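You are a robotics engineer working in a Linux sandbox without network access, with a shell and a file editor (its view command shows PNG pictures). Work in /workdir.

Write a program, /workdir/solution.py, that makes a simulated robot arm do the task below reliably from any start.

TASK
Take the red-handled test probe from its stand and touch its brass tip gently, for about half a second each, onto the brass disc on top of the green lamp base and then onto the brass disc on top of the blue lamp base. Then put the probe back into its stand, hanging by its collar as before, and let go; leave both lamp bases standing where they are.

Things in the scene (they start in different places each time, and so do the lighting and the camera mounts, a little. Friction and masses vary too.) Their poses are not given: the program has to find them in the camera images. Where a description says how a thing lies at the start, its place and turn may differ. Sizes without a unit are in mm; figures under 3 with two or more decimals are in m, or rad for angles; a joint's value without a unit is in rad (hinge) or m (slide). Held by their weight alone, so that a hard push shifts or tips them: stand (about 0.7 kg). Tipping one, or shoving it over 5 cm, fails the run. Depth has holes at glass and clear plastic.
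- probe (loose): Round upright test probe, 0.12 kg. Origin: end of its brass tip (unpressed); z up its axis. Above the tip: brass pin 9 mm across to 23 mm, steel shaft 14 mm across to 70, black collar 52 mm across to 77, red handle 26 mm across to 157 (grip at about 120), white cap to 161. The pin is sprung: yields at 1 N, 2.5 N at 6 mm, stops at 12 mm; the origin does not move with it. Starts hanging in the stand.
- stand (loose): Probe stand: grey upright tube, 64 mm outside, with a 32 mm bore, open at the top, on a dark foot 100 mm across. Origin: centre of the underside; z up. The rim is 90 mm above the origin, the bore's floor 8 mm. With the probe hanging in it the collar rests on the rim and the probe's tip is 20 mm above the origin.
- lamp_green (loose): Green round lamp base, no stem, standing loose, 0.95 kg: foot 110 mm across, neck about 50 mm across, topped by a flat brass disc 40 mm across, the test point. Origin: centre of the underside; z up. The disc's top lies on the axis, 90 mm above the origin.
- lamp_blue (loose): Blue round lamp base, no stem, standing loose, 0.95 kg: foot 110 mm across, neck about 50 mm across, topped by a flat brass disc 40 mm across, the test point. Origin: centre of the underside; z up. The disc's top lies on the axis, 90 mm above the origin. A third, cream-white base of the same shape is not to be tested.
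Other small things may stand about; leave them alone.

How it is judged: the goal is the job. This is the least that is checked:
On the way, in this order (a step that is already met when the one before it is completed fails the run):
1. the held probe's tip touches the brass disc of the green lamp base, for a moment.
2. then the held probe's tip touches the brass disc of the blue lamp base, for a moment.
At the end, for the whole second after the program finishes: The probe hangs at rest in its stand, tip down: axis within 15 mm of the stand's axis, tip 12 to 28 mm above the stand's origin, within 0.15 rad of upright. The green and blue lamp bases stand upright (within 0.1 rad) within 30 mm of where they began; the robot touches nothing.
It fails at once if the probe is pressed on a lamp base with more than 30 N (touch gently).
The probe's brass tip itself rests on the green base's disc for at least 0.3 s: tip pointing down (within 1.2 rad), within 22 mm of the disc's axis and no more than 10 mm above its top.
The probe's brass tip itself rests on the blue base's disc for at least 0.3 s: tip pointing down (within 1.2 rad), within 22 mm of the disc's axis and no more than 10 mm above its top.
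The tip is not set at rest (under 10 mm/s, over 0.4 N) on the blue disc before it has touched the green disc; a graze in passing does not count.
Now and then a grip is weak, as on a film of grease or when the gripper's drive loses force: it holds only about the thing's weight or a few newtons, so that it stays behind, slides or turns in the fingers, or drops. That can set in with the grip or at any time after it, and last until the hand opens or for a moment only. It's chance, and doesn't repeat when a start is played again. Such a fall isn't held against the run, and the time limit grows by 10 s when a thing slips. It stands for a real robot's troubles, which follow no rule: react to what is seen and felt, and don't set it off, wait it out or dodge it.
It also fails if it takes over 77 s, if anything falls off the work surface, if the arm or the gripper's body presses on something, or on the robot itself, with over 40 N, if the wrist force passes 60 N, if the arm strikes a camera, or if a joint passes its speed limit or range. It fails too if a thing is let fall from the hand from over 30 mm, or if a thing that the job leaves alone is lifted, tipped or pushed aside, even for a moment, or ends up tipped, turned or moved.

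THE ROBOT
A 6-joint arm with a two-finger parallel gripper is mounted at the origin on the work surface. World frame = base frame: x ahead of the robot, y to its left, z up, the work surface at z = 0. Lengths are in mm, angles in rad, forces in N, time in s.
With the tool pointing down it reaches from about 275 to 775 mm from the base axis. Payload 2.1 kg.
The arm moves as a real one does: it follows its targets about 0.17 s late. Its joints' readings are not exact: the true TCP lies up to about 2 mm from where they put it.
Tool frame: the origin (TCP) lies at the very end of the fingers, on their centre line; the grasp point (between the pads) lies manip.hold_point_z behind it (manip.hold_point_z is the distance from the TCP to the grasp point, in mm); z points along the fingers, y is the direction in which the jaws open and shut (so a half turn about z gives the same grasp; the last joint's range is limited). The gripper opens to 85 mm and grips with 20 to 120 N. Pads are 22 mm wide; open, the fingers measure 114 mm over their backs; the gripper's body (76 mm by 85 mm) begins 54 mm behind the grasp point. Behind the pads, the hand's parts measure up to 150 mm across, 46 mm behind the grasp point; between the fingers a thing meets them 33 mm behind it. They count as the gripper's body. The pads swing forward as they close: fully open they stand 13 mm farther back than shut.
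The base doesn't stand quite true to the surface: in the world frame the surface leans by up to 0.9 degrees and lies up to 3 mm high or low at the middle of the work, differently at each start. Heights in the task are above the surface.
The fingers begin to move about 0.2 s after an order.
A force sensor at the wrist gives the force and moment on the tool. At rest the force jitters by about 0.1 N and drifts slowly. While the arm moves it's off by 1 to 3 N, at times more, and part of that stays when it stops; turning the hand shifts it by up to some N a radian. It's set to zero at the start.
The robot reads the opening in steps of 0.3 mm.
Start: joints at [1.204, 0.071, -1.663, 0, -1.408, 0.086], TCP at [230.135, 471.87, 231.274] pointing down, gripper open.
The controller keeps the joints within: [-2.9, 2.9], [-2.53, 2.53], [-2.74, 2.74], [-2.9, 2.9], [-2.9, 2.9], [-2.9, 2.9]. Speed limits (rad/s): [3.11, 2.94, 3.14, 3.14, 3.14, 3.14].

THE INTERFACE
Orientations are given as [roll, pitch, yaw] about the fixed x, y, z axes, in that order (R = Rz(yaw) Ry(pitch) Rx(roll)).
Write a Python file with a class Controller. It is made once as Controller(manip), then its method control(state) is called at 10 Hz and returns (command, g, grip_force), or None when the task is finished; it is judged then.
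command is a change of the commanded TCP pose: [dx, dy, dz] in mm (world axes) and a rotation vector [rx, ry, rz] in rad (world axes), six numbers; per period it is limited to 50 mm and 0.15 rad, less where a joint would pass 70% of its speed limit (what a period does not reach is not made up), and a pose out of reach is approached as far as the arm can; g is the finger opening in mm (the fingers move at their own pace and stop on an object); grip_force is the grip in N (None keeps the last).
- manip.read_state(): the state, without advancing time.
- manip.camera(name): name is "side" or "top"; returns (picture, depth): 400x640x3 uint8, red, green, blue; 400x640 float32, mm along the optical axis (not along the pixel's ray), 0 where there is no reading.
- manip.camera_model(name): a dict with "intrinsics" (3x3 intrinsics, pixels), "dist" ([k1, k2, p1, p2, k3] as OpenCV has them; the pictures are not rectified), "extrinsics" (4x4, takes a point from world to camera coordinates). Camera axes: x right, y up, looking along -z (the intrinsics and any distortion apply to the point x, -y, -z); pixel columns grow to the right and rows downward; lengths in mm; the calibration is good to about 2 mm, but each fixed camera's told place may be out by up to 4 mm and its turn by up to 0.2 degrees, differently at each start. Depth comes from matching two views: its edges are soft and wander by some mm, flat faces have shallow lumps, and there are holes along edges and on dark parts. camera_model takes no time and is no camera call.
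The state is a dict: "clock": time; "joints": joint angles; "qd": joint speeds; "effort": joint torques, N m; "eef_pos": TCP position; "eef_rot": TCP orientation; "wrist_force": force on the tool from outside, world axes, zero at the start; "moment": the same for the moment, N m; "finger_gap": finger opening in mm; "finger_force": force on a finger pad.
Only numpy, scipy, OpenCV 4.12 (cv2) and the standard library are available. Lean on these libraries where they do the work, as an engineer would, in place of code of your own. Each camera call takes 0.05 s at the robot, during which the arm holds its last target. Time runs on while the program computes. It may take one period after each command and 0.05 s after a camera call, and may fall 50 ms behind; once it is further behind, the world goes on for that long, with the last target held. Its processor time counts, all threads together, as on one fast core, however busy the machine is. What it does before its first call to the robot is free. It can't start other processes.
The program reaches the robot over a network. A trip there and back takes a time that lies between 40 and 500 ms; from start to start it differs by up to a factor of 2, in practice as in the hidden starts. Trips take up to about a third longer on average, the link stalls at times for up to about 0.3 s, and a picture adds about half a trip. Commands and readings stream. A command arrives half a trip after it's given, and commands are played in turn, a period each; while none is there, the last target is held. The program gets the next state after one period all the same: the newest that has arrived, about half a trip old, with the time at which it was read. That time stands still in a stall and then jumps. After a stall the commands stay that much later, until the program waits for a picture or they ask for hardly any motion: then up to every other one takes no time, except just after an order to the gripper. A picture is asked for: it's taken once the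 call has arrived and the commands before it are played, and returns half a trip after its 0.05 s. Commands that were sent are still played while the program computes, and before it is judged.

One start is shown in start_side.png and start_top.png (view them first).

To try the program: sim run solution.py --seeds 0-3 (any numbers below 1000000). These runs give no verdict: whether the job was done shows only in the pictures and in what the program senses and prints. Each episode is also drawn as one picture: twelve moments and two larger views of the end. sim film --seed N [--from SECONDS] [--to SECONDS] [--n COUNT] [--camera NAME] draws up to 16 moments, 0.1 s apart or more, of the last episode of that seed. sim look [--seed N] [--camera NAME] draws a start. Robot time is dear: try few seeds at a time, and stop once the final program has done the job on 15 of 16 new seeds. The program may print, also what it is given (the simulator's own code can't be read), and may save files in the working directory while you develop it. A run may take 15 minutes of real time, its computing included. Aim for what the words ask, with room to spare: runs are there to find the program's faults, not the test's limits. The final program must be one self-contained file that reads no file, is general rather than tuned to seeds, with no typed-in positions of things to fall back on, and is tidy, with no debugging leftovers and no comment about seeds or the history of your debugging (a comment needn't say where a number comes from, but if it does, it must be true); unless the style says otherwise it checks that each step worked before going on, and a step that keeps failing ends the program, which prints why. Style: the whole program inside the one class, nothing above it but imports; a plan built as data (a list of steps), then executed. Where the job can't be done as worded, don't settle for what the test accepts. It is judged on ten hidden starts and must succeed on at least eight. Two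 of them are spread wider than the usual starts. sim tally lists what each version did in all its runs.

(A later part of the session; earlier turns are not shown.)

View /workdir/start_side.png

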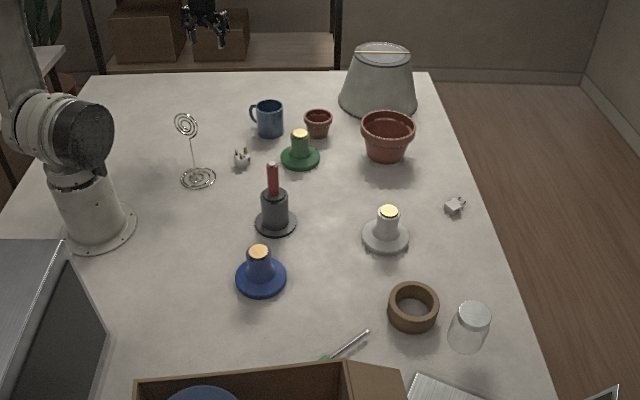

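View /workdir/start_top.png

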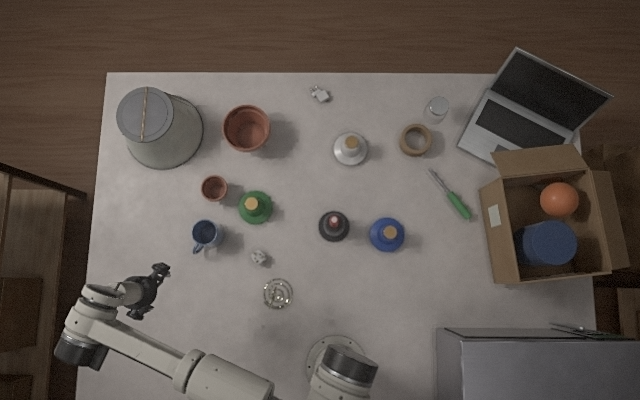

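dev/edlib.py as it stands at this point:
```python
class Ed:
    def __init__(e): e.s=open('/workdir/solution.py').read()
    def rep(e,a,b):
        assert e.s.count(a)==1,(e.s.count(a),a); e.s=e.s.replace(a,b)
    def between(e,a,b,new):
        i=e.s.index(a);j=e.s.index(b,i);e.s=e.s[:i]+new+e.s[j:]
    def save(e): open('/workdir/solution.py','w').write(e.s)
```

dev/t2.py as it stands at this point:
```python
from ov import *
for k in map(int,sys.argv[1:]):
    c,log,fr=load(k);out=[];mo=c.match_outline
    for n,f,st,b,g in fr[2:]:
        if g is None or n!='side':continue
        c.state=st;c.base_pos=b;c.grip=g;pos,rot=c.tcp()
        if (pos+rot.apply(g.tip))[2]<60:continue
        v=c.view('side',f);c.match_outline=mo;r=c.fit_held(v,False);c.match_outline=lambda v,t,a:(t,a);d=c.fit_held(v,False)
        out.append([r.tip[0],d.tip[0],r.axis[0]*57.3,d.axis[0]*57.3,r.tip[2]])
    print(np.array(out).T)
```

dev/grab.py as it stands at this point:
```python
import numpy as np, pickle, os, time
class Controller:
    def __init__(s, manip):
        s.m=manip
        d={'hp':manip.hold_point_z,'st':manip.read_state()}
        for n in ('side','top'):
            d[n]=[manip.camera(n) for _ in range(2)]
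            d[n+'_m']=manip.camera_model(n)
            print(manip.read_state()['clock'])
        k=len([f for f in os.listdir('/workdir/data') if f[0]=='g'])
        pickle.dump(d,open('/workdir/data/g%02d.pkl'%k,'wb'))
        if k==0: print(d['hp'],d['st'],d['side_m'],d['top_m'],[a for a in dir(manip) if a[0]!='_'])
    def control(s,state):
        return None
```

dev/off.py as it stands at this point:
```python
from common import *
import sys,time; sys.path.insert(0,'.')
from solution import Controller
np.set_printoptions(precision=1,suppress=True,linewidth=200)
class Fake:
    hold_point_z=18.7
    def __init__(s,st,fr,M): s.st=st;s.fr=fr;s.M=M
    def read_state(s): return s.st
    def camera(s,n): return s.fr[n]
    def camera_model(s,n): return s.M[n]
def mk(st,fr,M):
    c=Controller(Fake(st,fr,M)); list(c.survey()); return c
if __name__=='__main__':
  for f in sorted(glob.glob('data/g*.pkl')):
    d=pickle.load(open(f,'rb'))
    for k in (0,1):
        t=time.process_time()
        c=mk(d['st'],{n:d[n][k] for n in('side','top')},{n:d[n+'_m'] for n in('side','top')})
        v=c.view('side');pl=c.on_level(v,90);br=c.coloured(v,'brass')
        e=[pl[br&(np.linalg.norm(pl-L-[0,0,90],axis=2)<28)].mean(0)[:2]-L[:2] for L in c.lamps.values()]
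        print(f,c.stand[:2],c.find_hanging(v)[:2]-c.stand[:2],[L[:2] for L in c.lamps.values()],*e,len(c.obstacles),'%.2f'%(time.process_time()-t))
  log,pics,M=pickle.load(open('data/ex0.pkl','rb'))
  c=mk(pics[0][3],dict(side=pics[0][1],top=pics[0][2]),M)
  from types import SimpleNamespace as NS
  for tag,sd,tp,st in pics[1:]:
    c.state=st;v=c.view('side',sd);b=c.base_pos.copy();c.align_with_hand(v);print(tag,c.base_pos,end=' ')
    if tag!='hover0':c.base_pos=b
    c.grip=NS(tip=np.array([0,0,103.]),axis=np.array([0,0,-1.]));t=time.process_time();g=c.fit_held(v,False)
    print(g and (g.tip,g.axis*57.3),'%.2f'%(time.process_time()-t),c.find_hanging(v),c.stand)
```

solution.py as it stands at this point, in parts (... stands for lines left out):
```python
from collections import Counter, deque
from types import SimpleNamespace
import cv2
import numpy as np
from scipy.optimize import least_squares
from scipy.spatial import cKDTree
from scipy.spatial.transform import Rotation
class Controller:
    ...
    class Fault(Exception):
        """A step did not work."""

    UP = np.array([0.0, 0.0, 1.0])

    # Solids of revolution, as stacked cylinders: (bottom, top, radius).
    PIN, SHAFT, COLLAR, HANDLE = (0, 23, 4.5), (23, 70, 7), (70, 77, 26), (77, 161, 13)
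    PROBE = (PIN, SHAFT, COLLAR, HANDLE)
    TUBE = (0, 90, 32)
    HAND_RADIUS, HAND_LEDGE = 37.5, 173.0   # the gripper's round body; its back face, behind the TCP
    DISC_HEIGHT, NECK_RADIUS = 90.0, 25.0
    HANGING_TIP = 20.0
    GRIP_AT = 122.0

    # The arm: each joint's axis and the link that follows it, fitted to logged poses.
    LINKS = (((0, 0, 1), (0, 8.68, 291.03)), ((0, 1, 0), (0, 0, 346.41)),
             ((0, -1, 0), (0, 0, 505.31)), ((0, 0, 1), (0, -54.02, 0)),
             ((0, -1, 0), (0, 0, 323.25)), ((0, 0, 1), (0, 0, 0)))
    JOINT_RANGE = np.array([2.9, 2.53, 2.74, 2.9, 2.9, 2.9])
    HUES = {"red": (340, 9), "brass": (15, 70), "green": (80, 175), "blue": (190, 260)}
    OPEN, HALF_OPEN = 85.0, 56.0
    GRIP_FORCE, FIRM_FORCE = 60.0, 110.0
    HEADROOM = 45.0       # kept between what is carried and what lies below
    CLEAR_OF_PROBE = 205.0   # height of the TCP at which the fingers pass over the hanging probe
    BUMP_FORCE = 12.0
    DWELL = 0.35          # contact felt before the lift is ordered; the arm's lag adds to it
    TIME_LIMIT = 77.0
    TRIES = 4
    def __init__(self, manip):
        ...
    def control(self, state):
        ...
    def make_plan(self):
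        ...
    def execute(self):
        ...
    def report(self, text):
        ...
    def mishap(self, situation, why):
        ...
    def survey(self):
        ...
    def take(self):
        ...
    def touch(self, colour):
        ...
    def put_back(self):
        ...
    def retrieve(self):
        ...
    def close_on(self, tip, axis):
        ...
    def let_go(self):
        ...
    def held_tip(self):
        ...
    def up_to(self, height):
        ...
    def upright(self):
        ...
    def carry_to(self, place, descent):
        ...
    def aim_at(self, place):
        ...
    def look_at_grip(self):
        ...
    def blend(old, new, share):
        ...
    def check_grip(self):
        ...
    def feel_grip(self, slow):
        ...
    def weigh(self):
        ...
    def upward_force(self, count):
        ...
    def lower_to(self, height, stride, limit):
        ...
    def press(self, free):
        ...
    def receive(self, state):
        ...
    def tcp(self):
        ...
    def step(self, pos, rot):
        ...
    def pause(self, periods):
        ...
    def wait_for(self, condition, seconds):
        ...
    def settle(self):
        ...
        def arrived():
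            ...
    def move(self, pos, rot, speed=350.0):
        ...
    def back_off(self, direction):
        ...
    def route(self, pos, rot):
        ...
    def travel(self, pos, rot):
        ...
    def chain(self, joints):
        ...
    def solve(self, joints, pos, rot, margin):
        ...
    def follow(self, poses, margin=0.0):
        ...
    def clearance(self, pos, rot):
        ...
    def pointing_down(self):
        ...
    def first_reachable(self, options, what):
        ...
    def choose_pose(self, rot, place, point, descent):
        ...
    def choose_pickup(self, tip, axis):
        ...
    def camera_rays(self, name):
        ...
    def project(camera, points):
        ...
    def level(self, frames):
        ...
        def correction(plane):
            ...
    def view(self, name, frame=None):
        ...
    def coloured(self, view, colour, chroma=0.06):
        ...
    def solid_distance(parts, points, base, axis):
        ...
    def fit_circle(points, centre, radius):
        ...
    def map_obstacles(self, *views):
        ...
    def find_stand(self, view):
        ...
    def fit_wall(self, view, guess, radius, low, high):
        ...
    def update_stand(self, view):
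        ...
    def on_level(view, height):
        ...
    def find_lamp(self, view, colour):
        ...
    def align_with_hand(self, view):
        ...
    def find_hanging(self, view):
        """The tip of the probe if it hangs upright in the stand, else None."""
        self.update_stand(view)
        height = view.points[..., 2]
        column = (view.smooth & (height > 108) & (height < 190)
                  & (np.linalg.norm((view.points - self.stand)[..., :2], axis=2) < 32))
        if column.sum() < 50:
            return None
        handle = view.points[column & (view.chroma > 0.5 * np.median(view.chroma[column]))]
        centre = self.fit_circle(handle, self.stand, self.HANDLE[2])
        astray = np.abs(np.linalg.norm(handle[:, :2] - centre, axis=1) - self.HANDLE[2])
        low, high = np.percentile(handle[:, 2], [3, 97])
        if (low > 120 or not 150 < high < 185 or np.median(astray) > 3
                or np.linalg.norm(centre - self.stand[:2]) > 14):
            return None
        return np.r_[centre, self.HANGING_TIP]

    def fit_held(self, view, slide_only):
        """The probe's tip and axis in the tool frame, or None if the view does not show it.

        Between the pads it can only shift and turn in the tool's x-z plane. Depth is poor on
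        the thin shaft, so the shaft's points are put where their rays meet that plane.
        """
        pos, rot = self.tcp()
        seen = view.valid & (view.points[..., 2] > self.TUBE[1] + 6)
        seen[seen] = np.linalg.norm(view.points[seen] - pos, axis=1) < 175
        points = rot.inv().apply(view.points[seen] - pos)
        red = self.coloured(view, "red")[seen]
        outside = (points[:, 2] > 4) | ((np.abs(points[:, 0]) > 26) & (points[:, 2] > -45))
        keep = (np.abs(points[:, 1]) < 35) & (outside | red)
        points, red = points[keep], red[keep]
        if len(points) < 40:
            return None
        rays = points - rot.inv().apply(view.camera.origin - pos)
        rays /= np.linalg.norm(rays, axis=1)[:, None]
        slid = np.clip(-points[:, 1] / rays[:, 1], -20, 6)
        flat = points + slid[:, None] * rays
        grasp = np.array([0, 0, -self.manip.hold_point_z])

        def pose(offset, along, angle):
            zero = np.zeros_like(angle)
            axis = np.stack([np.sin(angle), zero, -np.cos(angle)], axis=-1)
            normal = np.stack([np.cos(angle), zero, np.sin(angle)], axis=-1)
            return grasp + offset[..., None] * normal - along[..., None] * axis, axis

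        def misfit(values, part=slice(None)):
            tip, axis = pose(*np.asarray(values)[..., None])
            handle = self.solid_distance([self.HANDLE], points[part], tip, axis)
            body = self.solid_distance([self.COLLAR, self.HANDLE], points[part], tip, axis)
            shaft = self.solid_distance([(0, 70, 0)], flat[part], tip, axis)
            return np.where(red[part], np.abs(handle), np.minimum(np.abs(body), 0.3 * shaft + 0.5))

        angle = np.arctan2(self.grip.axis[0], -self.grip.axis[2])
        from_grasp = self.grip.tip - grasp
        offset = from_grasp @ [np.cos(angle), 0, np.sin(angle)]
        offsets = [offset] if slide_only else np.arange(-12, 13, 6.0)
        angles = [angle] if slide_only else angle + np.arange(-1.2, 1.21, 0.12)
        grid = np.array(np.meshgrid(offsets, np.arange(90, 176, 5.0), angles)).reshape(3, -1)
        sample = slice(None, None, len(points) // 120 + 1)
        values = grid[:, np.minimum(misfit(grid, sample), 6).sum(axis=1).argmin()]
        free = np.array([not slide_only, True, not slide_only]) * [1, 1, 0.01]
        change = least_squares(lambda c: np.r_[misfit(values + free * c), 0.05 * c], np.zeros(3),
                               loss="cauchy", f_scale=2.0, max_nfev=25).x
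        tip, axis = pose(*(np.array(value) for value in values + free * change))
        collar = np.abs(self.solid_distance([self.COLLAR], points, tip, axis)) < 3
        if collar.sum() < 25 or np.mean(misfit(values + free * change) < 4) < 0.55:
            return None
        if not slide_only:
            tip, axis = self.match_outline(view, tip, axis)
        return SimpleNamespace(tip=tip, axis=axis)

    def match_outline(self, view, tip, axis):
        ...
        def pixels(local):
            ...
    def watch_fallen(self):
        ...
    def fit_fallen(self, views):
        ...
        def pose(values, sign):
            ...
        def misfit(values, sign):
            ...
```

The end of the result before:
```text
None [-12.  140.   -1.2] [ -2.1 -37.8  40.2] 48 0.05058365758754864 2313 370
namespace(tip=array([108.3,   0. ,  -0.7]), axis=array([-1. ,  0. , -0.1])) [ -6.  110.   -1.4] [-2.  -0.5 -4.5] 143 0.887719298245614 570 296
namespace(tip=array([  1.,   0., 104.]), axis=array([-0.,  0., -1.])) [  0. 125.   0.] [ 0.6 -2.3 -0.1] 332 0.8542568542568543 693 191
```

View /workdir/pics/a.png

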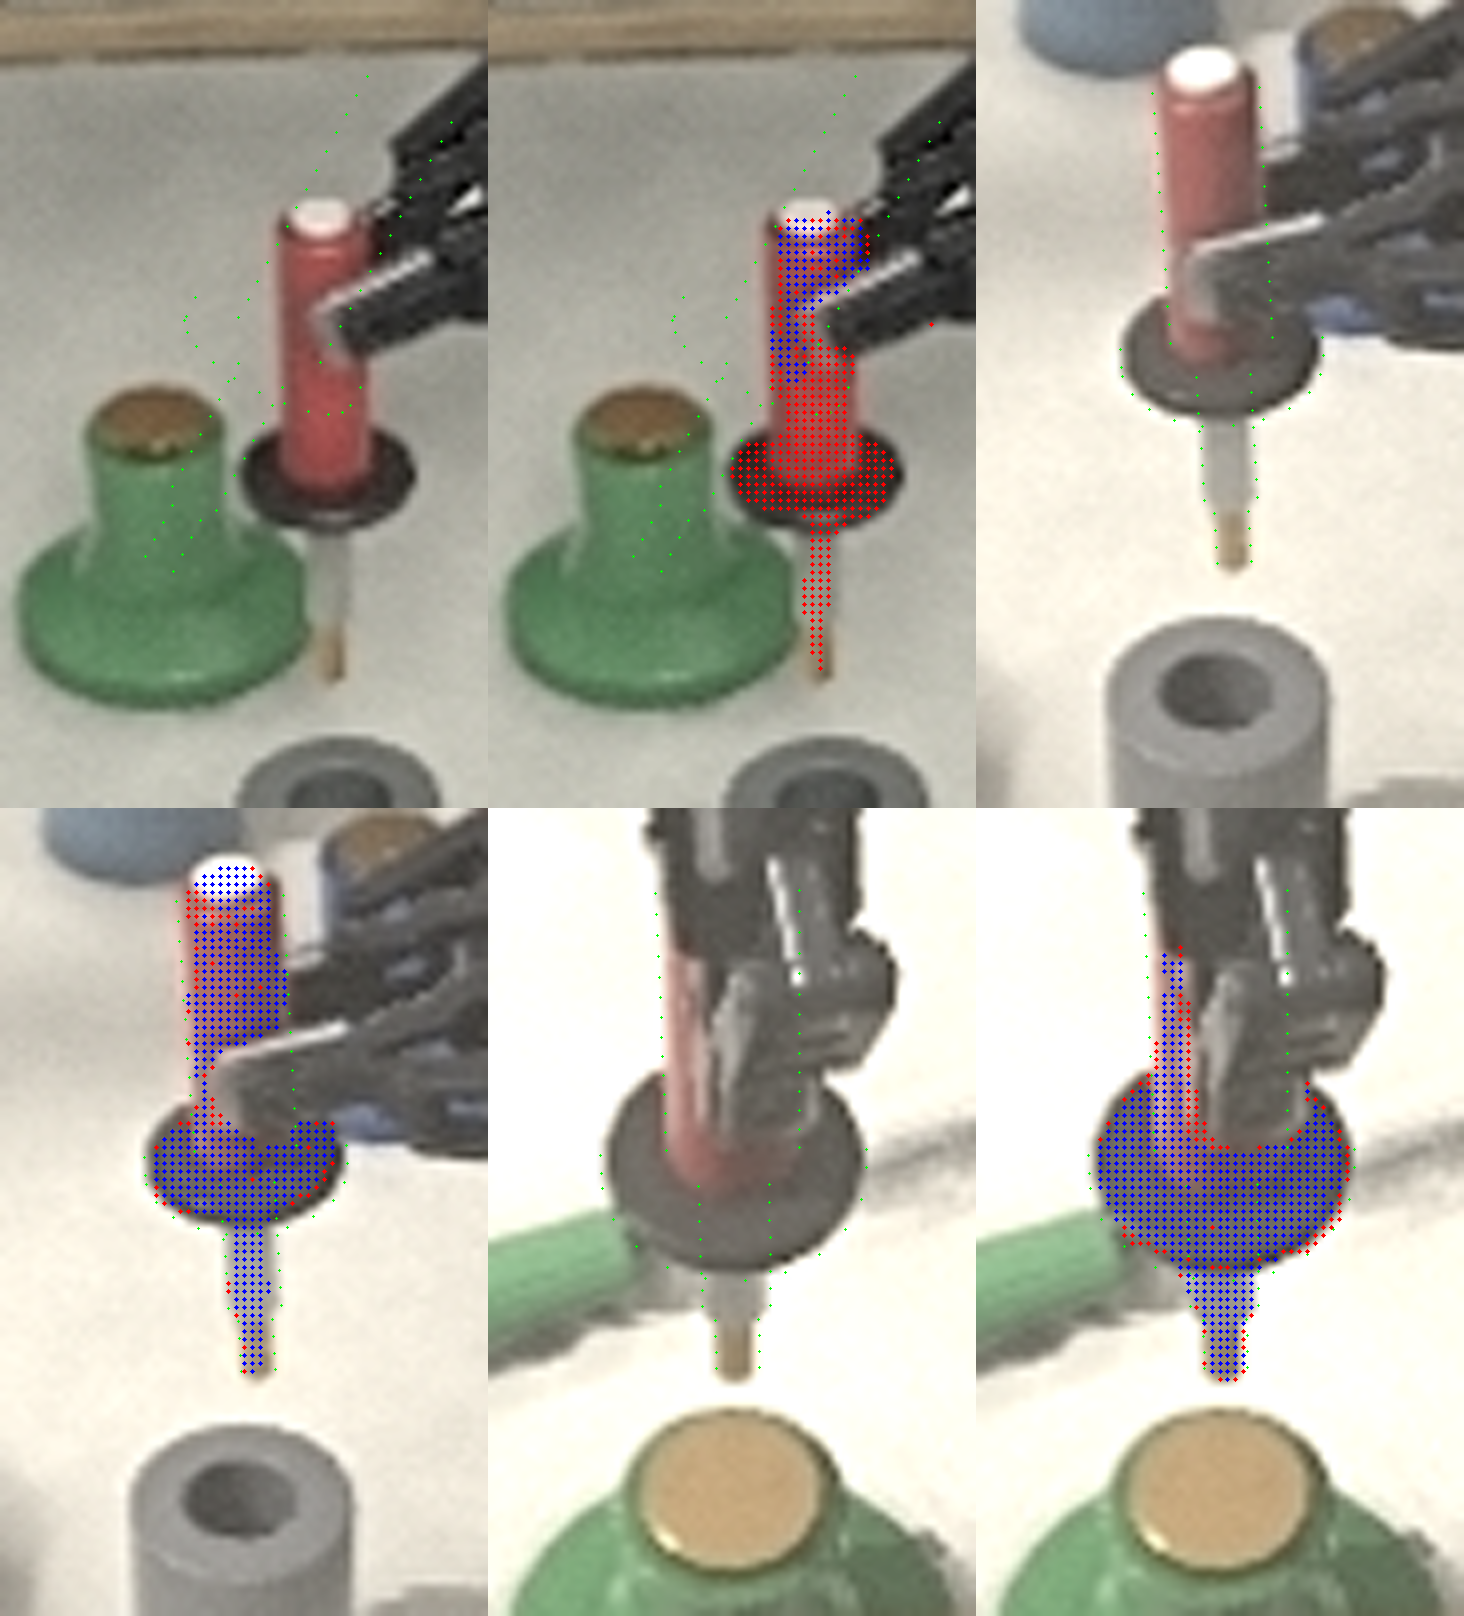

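```bash
cd /workdir; cat > dev/ed4.py <<'E'
from edlib import Ed
e=Ed()
e.rep("seen = view.valid & (view.points[..., 2] > self.TUBE[1] + 6)\n","height = view.points[..., 2]\n        seen = view.valid & (height > self.TUBE[1] + 6) & (height < pos[2] + 80)\n")
e.rep("[self.COLLAR, self.HANDLE], points[part]","[self.COLLAR_TOP, self.HANDLE], points[part]")
e.rep("self.solid_distance([self.COLLAR], points, tip, axis)","self.solid_distance([self.COLLAR_TOP], points, tip, axis)")
e.rep("    TUBE = (0, 90, 32)\n","    COLLAR_TOP = (75, 77, 26)   # what a camera above sees of the collar\n    TUBE = (0, 90, 32)\n")
e.rep("np.arange(-12, 13, 6.0)","np.arange(-18, 19, 6.0)")
e.save()
E
python3 dev/ed4.py; python3 dev/t2.py 0 1 2 3 4 5 6 7 8 | grep -v '^ \[  \?[ -][0-9]\.' ; sim run dev/grab.py --seeds 100-119 | tail -1; sed -i 's/for k in (0,1):/for k in (0,):/; s/^  log,pics,M=.*/  sys.exit()/' dev/off.py;  python3 dev/off.py
```

```text
[[  0.5   1.5   0.4   0.7   0.4   0.1]
 [104.1 105.7 105.8 102.9 104.5 105.2]]
[[  1.    2.    0.5   1.7   2.4   1.4]
 [103.5 102.1 102.4 104.  103.5 103.6]]
[[  0.8   1.2   2.6   1.4   1.4   0.2   2.2   1.2   1.4]
 [103.6 102.8 103.  104.1 103.8 103.3 103.8 104.1 104. ]]
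[[  0.4   0.2  -0.5  -1.3  -1.7  -0.2]
 [104.4 104.9 104.4 104.3 104.6 104.3]]
[[ -2.2  -0.7  -1.2  -2.3  -2.8  -1. ]
 [102.5 101.8 101.4 103.4 102.7 101.8]]
[[  0.5   0.1  -0.3  -0.1   0.4   0.7]
 [104.4 104.8 104.6 103.2 102.5 104.8]]
[[ -1.7  -2.7  -1.4  -1.7  -1.6  -0.8]
 [103.9 105.7 104.9 102.9 102.8 104.9]]
[[ -1.4  -3.   -1.5 128.9 129.5 129.6 129.4 128.8 130.3 128.9 129.1 129.5 129.2 129.5 130. ]
 [103.4 106.7 107.2  30.7  30.9  31.1  30.9  33.1  30.9  31.7  30.5  31.2  31.2  31.   30.9]]
[[ -0.    1.3  -0.9  -1.  107.9   2.8   0.5   0.3   2.4]
 [103.  103.3 103.5 102.7  -0.3 103.2 102.9 103.2 103.7]]
20 run
data/g00.pkl [423.3   3. ] [ 0.6 -0.9] [array([ 696.5, -162.6]), array([468.4, 316. ])] [-1.5  0.8] [ 0.5 -2.4] 31914 0.56
data/g01.pkl [546.5  58.8] [-1.3 -0.3] [array([548.9, 227.3]), array([ 562.7, -324.5])] [ 0.6 -3.1] [-0.1 -0.9] 32881 0.56
data/g02.pkl [ 526.3 -117.7] [0.9 1.4] [array([ 510.2, -268.5]), array([611.8,  -3. ])] [ 0.8 -1.2] [ 2.  -1.1] 32632 0.47
data/g03.pkl [495.  -52.2] [-1.5  2.1] [array([700.6, -47.5]), array([ 427.5, -319.1])] [ 1.7 -1.8] [-1.  -1.8] 32438 0.53
data/g04.pkl [548.8 -40.2] [-1.4 -0.6] [array([696.3,  12.5]), array([366.6, 207.5])] [-0.1 -3.6] [ 0.1 -1.6] 32894 0.51
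data/g05.pkl [548.3 -74.7] [-0.9 -0.4] [array([552.3, 346.2]), array([ 466.9, -252. ])] [ 0.1 -2.2] [-0.3 -0.5] 32996 0.46
data/g06.pkl [551.   70.9] [1.7 1. ] [array([600.2, -72.5]), array([ 414.8, -244.4])] [ 1.3 -0.8] [-0.5 -1.5] 32979 0.52
data/g07.pkl [496.7  87.6] [0.9 0.7] [array([ 477.4, -220.3]), array([594.6,  -4.1])] [0.  0.3] [ 0.  -1.7] 31868 0.50
data/g08.pkl [503.2 -47.9] [ 1.6 -0.2] [array([686.4, -27.7]), array([ 403.7, -246.3])] [-0.6  0.9] [-0.2  0. ] 32530 0.55
data/g09.pkl [532.8 -90.4] [1.3 0.5] [array([ 497.6, -294. ]), array([581.9,  62.2])] [ 1.2 -0. ] [ 1.7 -0.6] 33063 0.45
data/g10.pkl [556.3  25.5] [-0.9  0.7] [array([446.8, 159. ]), array([711.9,  25. ])] [-0.5 -1.9] [-2.4 -1.3] 33898 0.50
data/g11.pkl [475.7  96.3] [1.  2.5] [array([591.8, -10.9]), array([531.1, 260. ])] [1.1 0.7] [-1.2  0.6] 32479 0.45
data/g12.pkl [539.2 -30.6] [-0.5 -0.1] [array([697.5, -60.6]), array([ 517.9, -232.5])] [-1.  -1.2] [0.7 0.4] 33216 0.50
data/g13.pkl [432.4 -61.3] [-1.2 -0.1] [array([515.1, 125.7]), array([596.9, -94.6])] [ 2.4 -3.2] [ 0.5 -1.7] 32393 0.50
data/g14.pkl [426.1 110.9] [0.3 0.2] [array([572.9, -23.4]), array([ 492.8, -337.4])] [ 1.1 -3. ] [ 0.5 -1.2] 32048 0.51
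data/g15.pkl [ 577.7 -133.1] [ 1.3 -0.1] [array([651. , -13.8]), array([ 520.1, -356.7])] [-1.6 -2.2] [-0.5 -0.3] 32442 0.48
data/g16.pkl [490.3 124.2] [-0.5  1.1] [array([ 531.6, -336.1]), array([414.6, 331.4])] [-0.7 -1.2] [ 4.7 -2.4] 32237 0.47
data/g17.pkl [506.3 -77.3] [-1.2  1.3] [array([611.9, 126.2]), array([689.4, -42.1])] [ 0.9 -1.8] [ 0.8 -0.1] 31018 0.49
data/g18.pkl [594.4  97.3] [1.5 1.7] [array([666.3, -62.1]), array([ 457.4, -318.5])] [-1.3  0.5] [ 1.8 -0.6] 31667 0.49
data/g19.pkl [512.2 -57.6] [1.3 1.2] [array([ 373.6, -215.7]), array([717.6,  -0.1])] [ 0.2 -1. ] [ 0.3 -1.5] 31807 0.46
data/g20.pkl [534.7 -38. ] [0.9 0.4] [array([562.4, 184.2]), array([703.6, -29.3])] [-0.9 -3.1] [-1.9 -1.3] 32287 0.47
data/g21.pkl [556.  139.6] [-2.  1.] [array([665.8,   5.1]), array([ 495.2, -197.4])] [-1.7 -1.8] [ 0.5 -0.4] 33002 0.50
data/g22.pkl [448.4  22.7] [-2.  -0.9] [array([ 686.9, -143.3]), array([437.9, 211.1])] [-0.  -1.2] [2.7 0.6] 31781 0.48
data/g23.pkl [446.1  -7.7] [-0.2 -0.2] [array([ 396.7, -248. ]), array([413.3, 245.9])] [ 0.3 -0.4] [ 0.8 -2.2] 30962 0.43
data/g24.pkl [481.8 -87.5] [3.1 2.3] [array([ 489. , -254.6]), array([652.2,  31.7])] [ 0.8 -1. ] [1.1 1.2] 33240 0.46
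data/g25.pkl [542.8  13.9] [-1.4  1.1] [array([ 600.6, -301.1]), array([694.5, -18.3])] [ 0.5 -0.8] [-0.2  0.5] 33990 0.47
data/g26.pkl [506.7   3.5] [-0.5 -0.6] [array([ 416.6, -195.3]), array([638.8, 177.8])] [0.2 0.7] [1.1 0.6] 32856 0.43
data/g27.pkl [ 598.4 -129. ] [ 0.2 -0.4] [array([453.5, 193.9]), array([632.1,  14. ])] [ 0.5 -2.7] [-0.   0.6] 32282 0.44
data/g28.pkl [492.2 -69.5] [1.  1.9] [array([334.2, 295.9]), array([537.4, 143.7])] [ 0.9 -4.9] [ 0.2 -2.7] 32313 0.41
```

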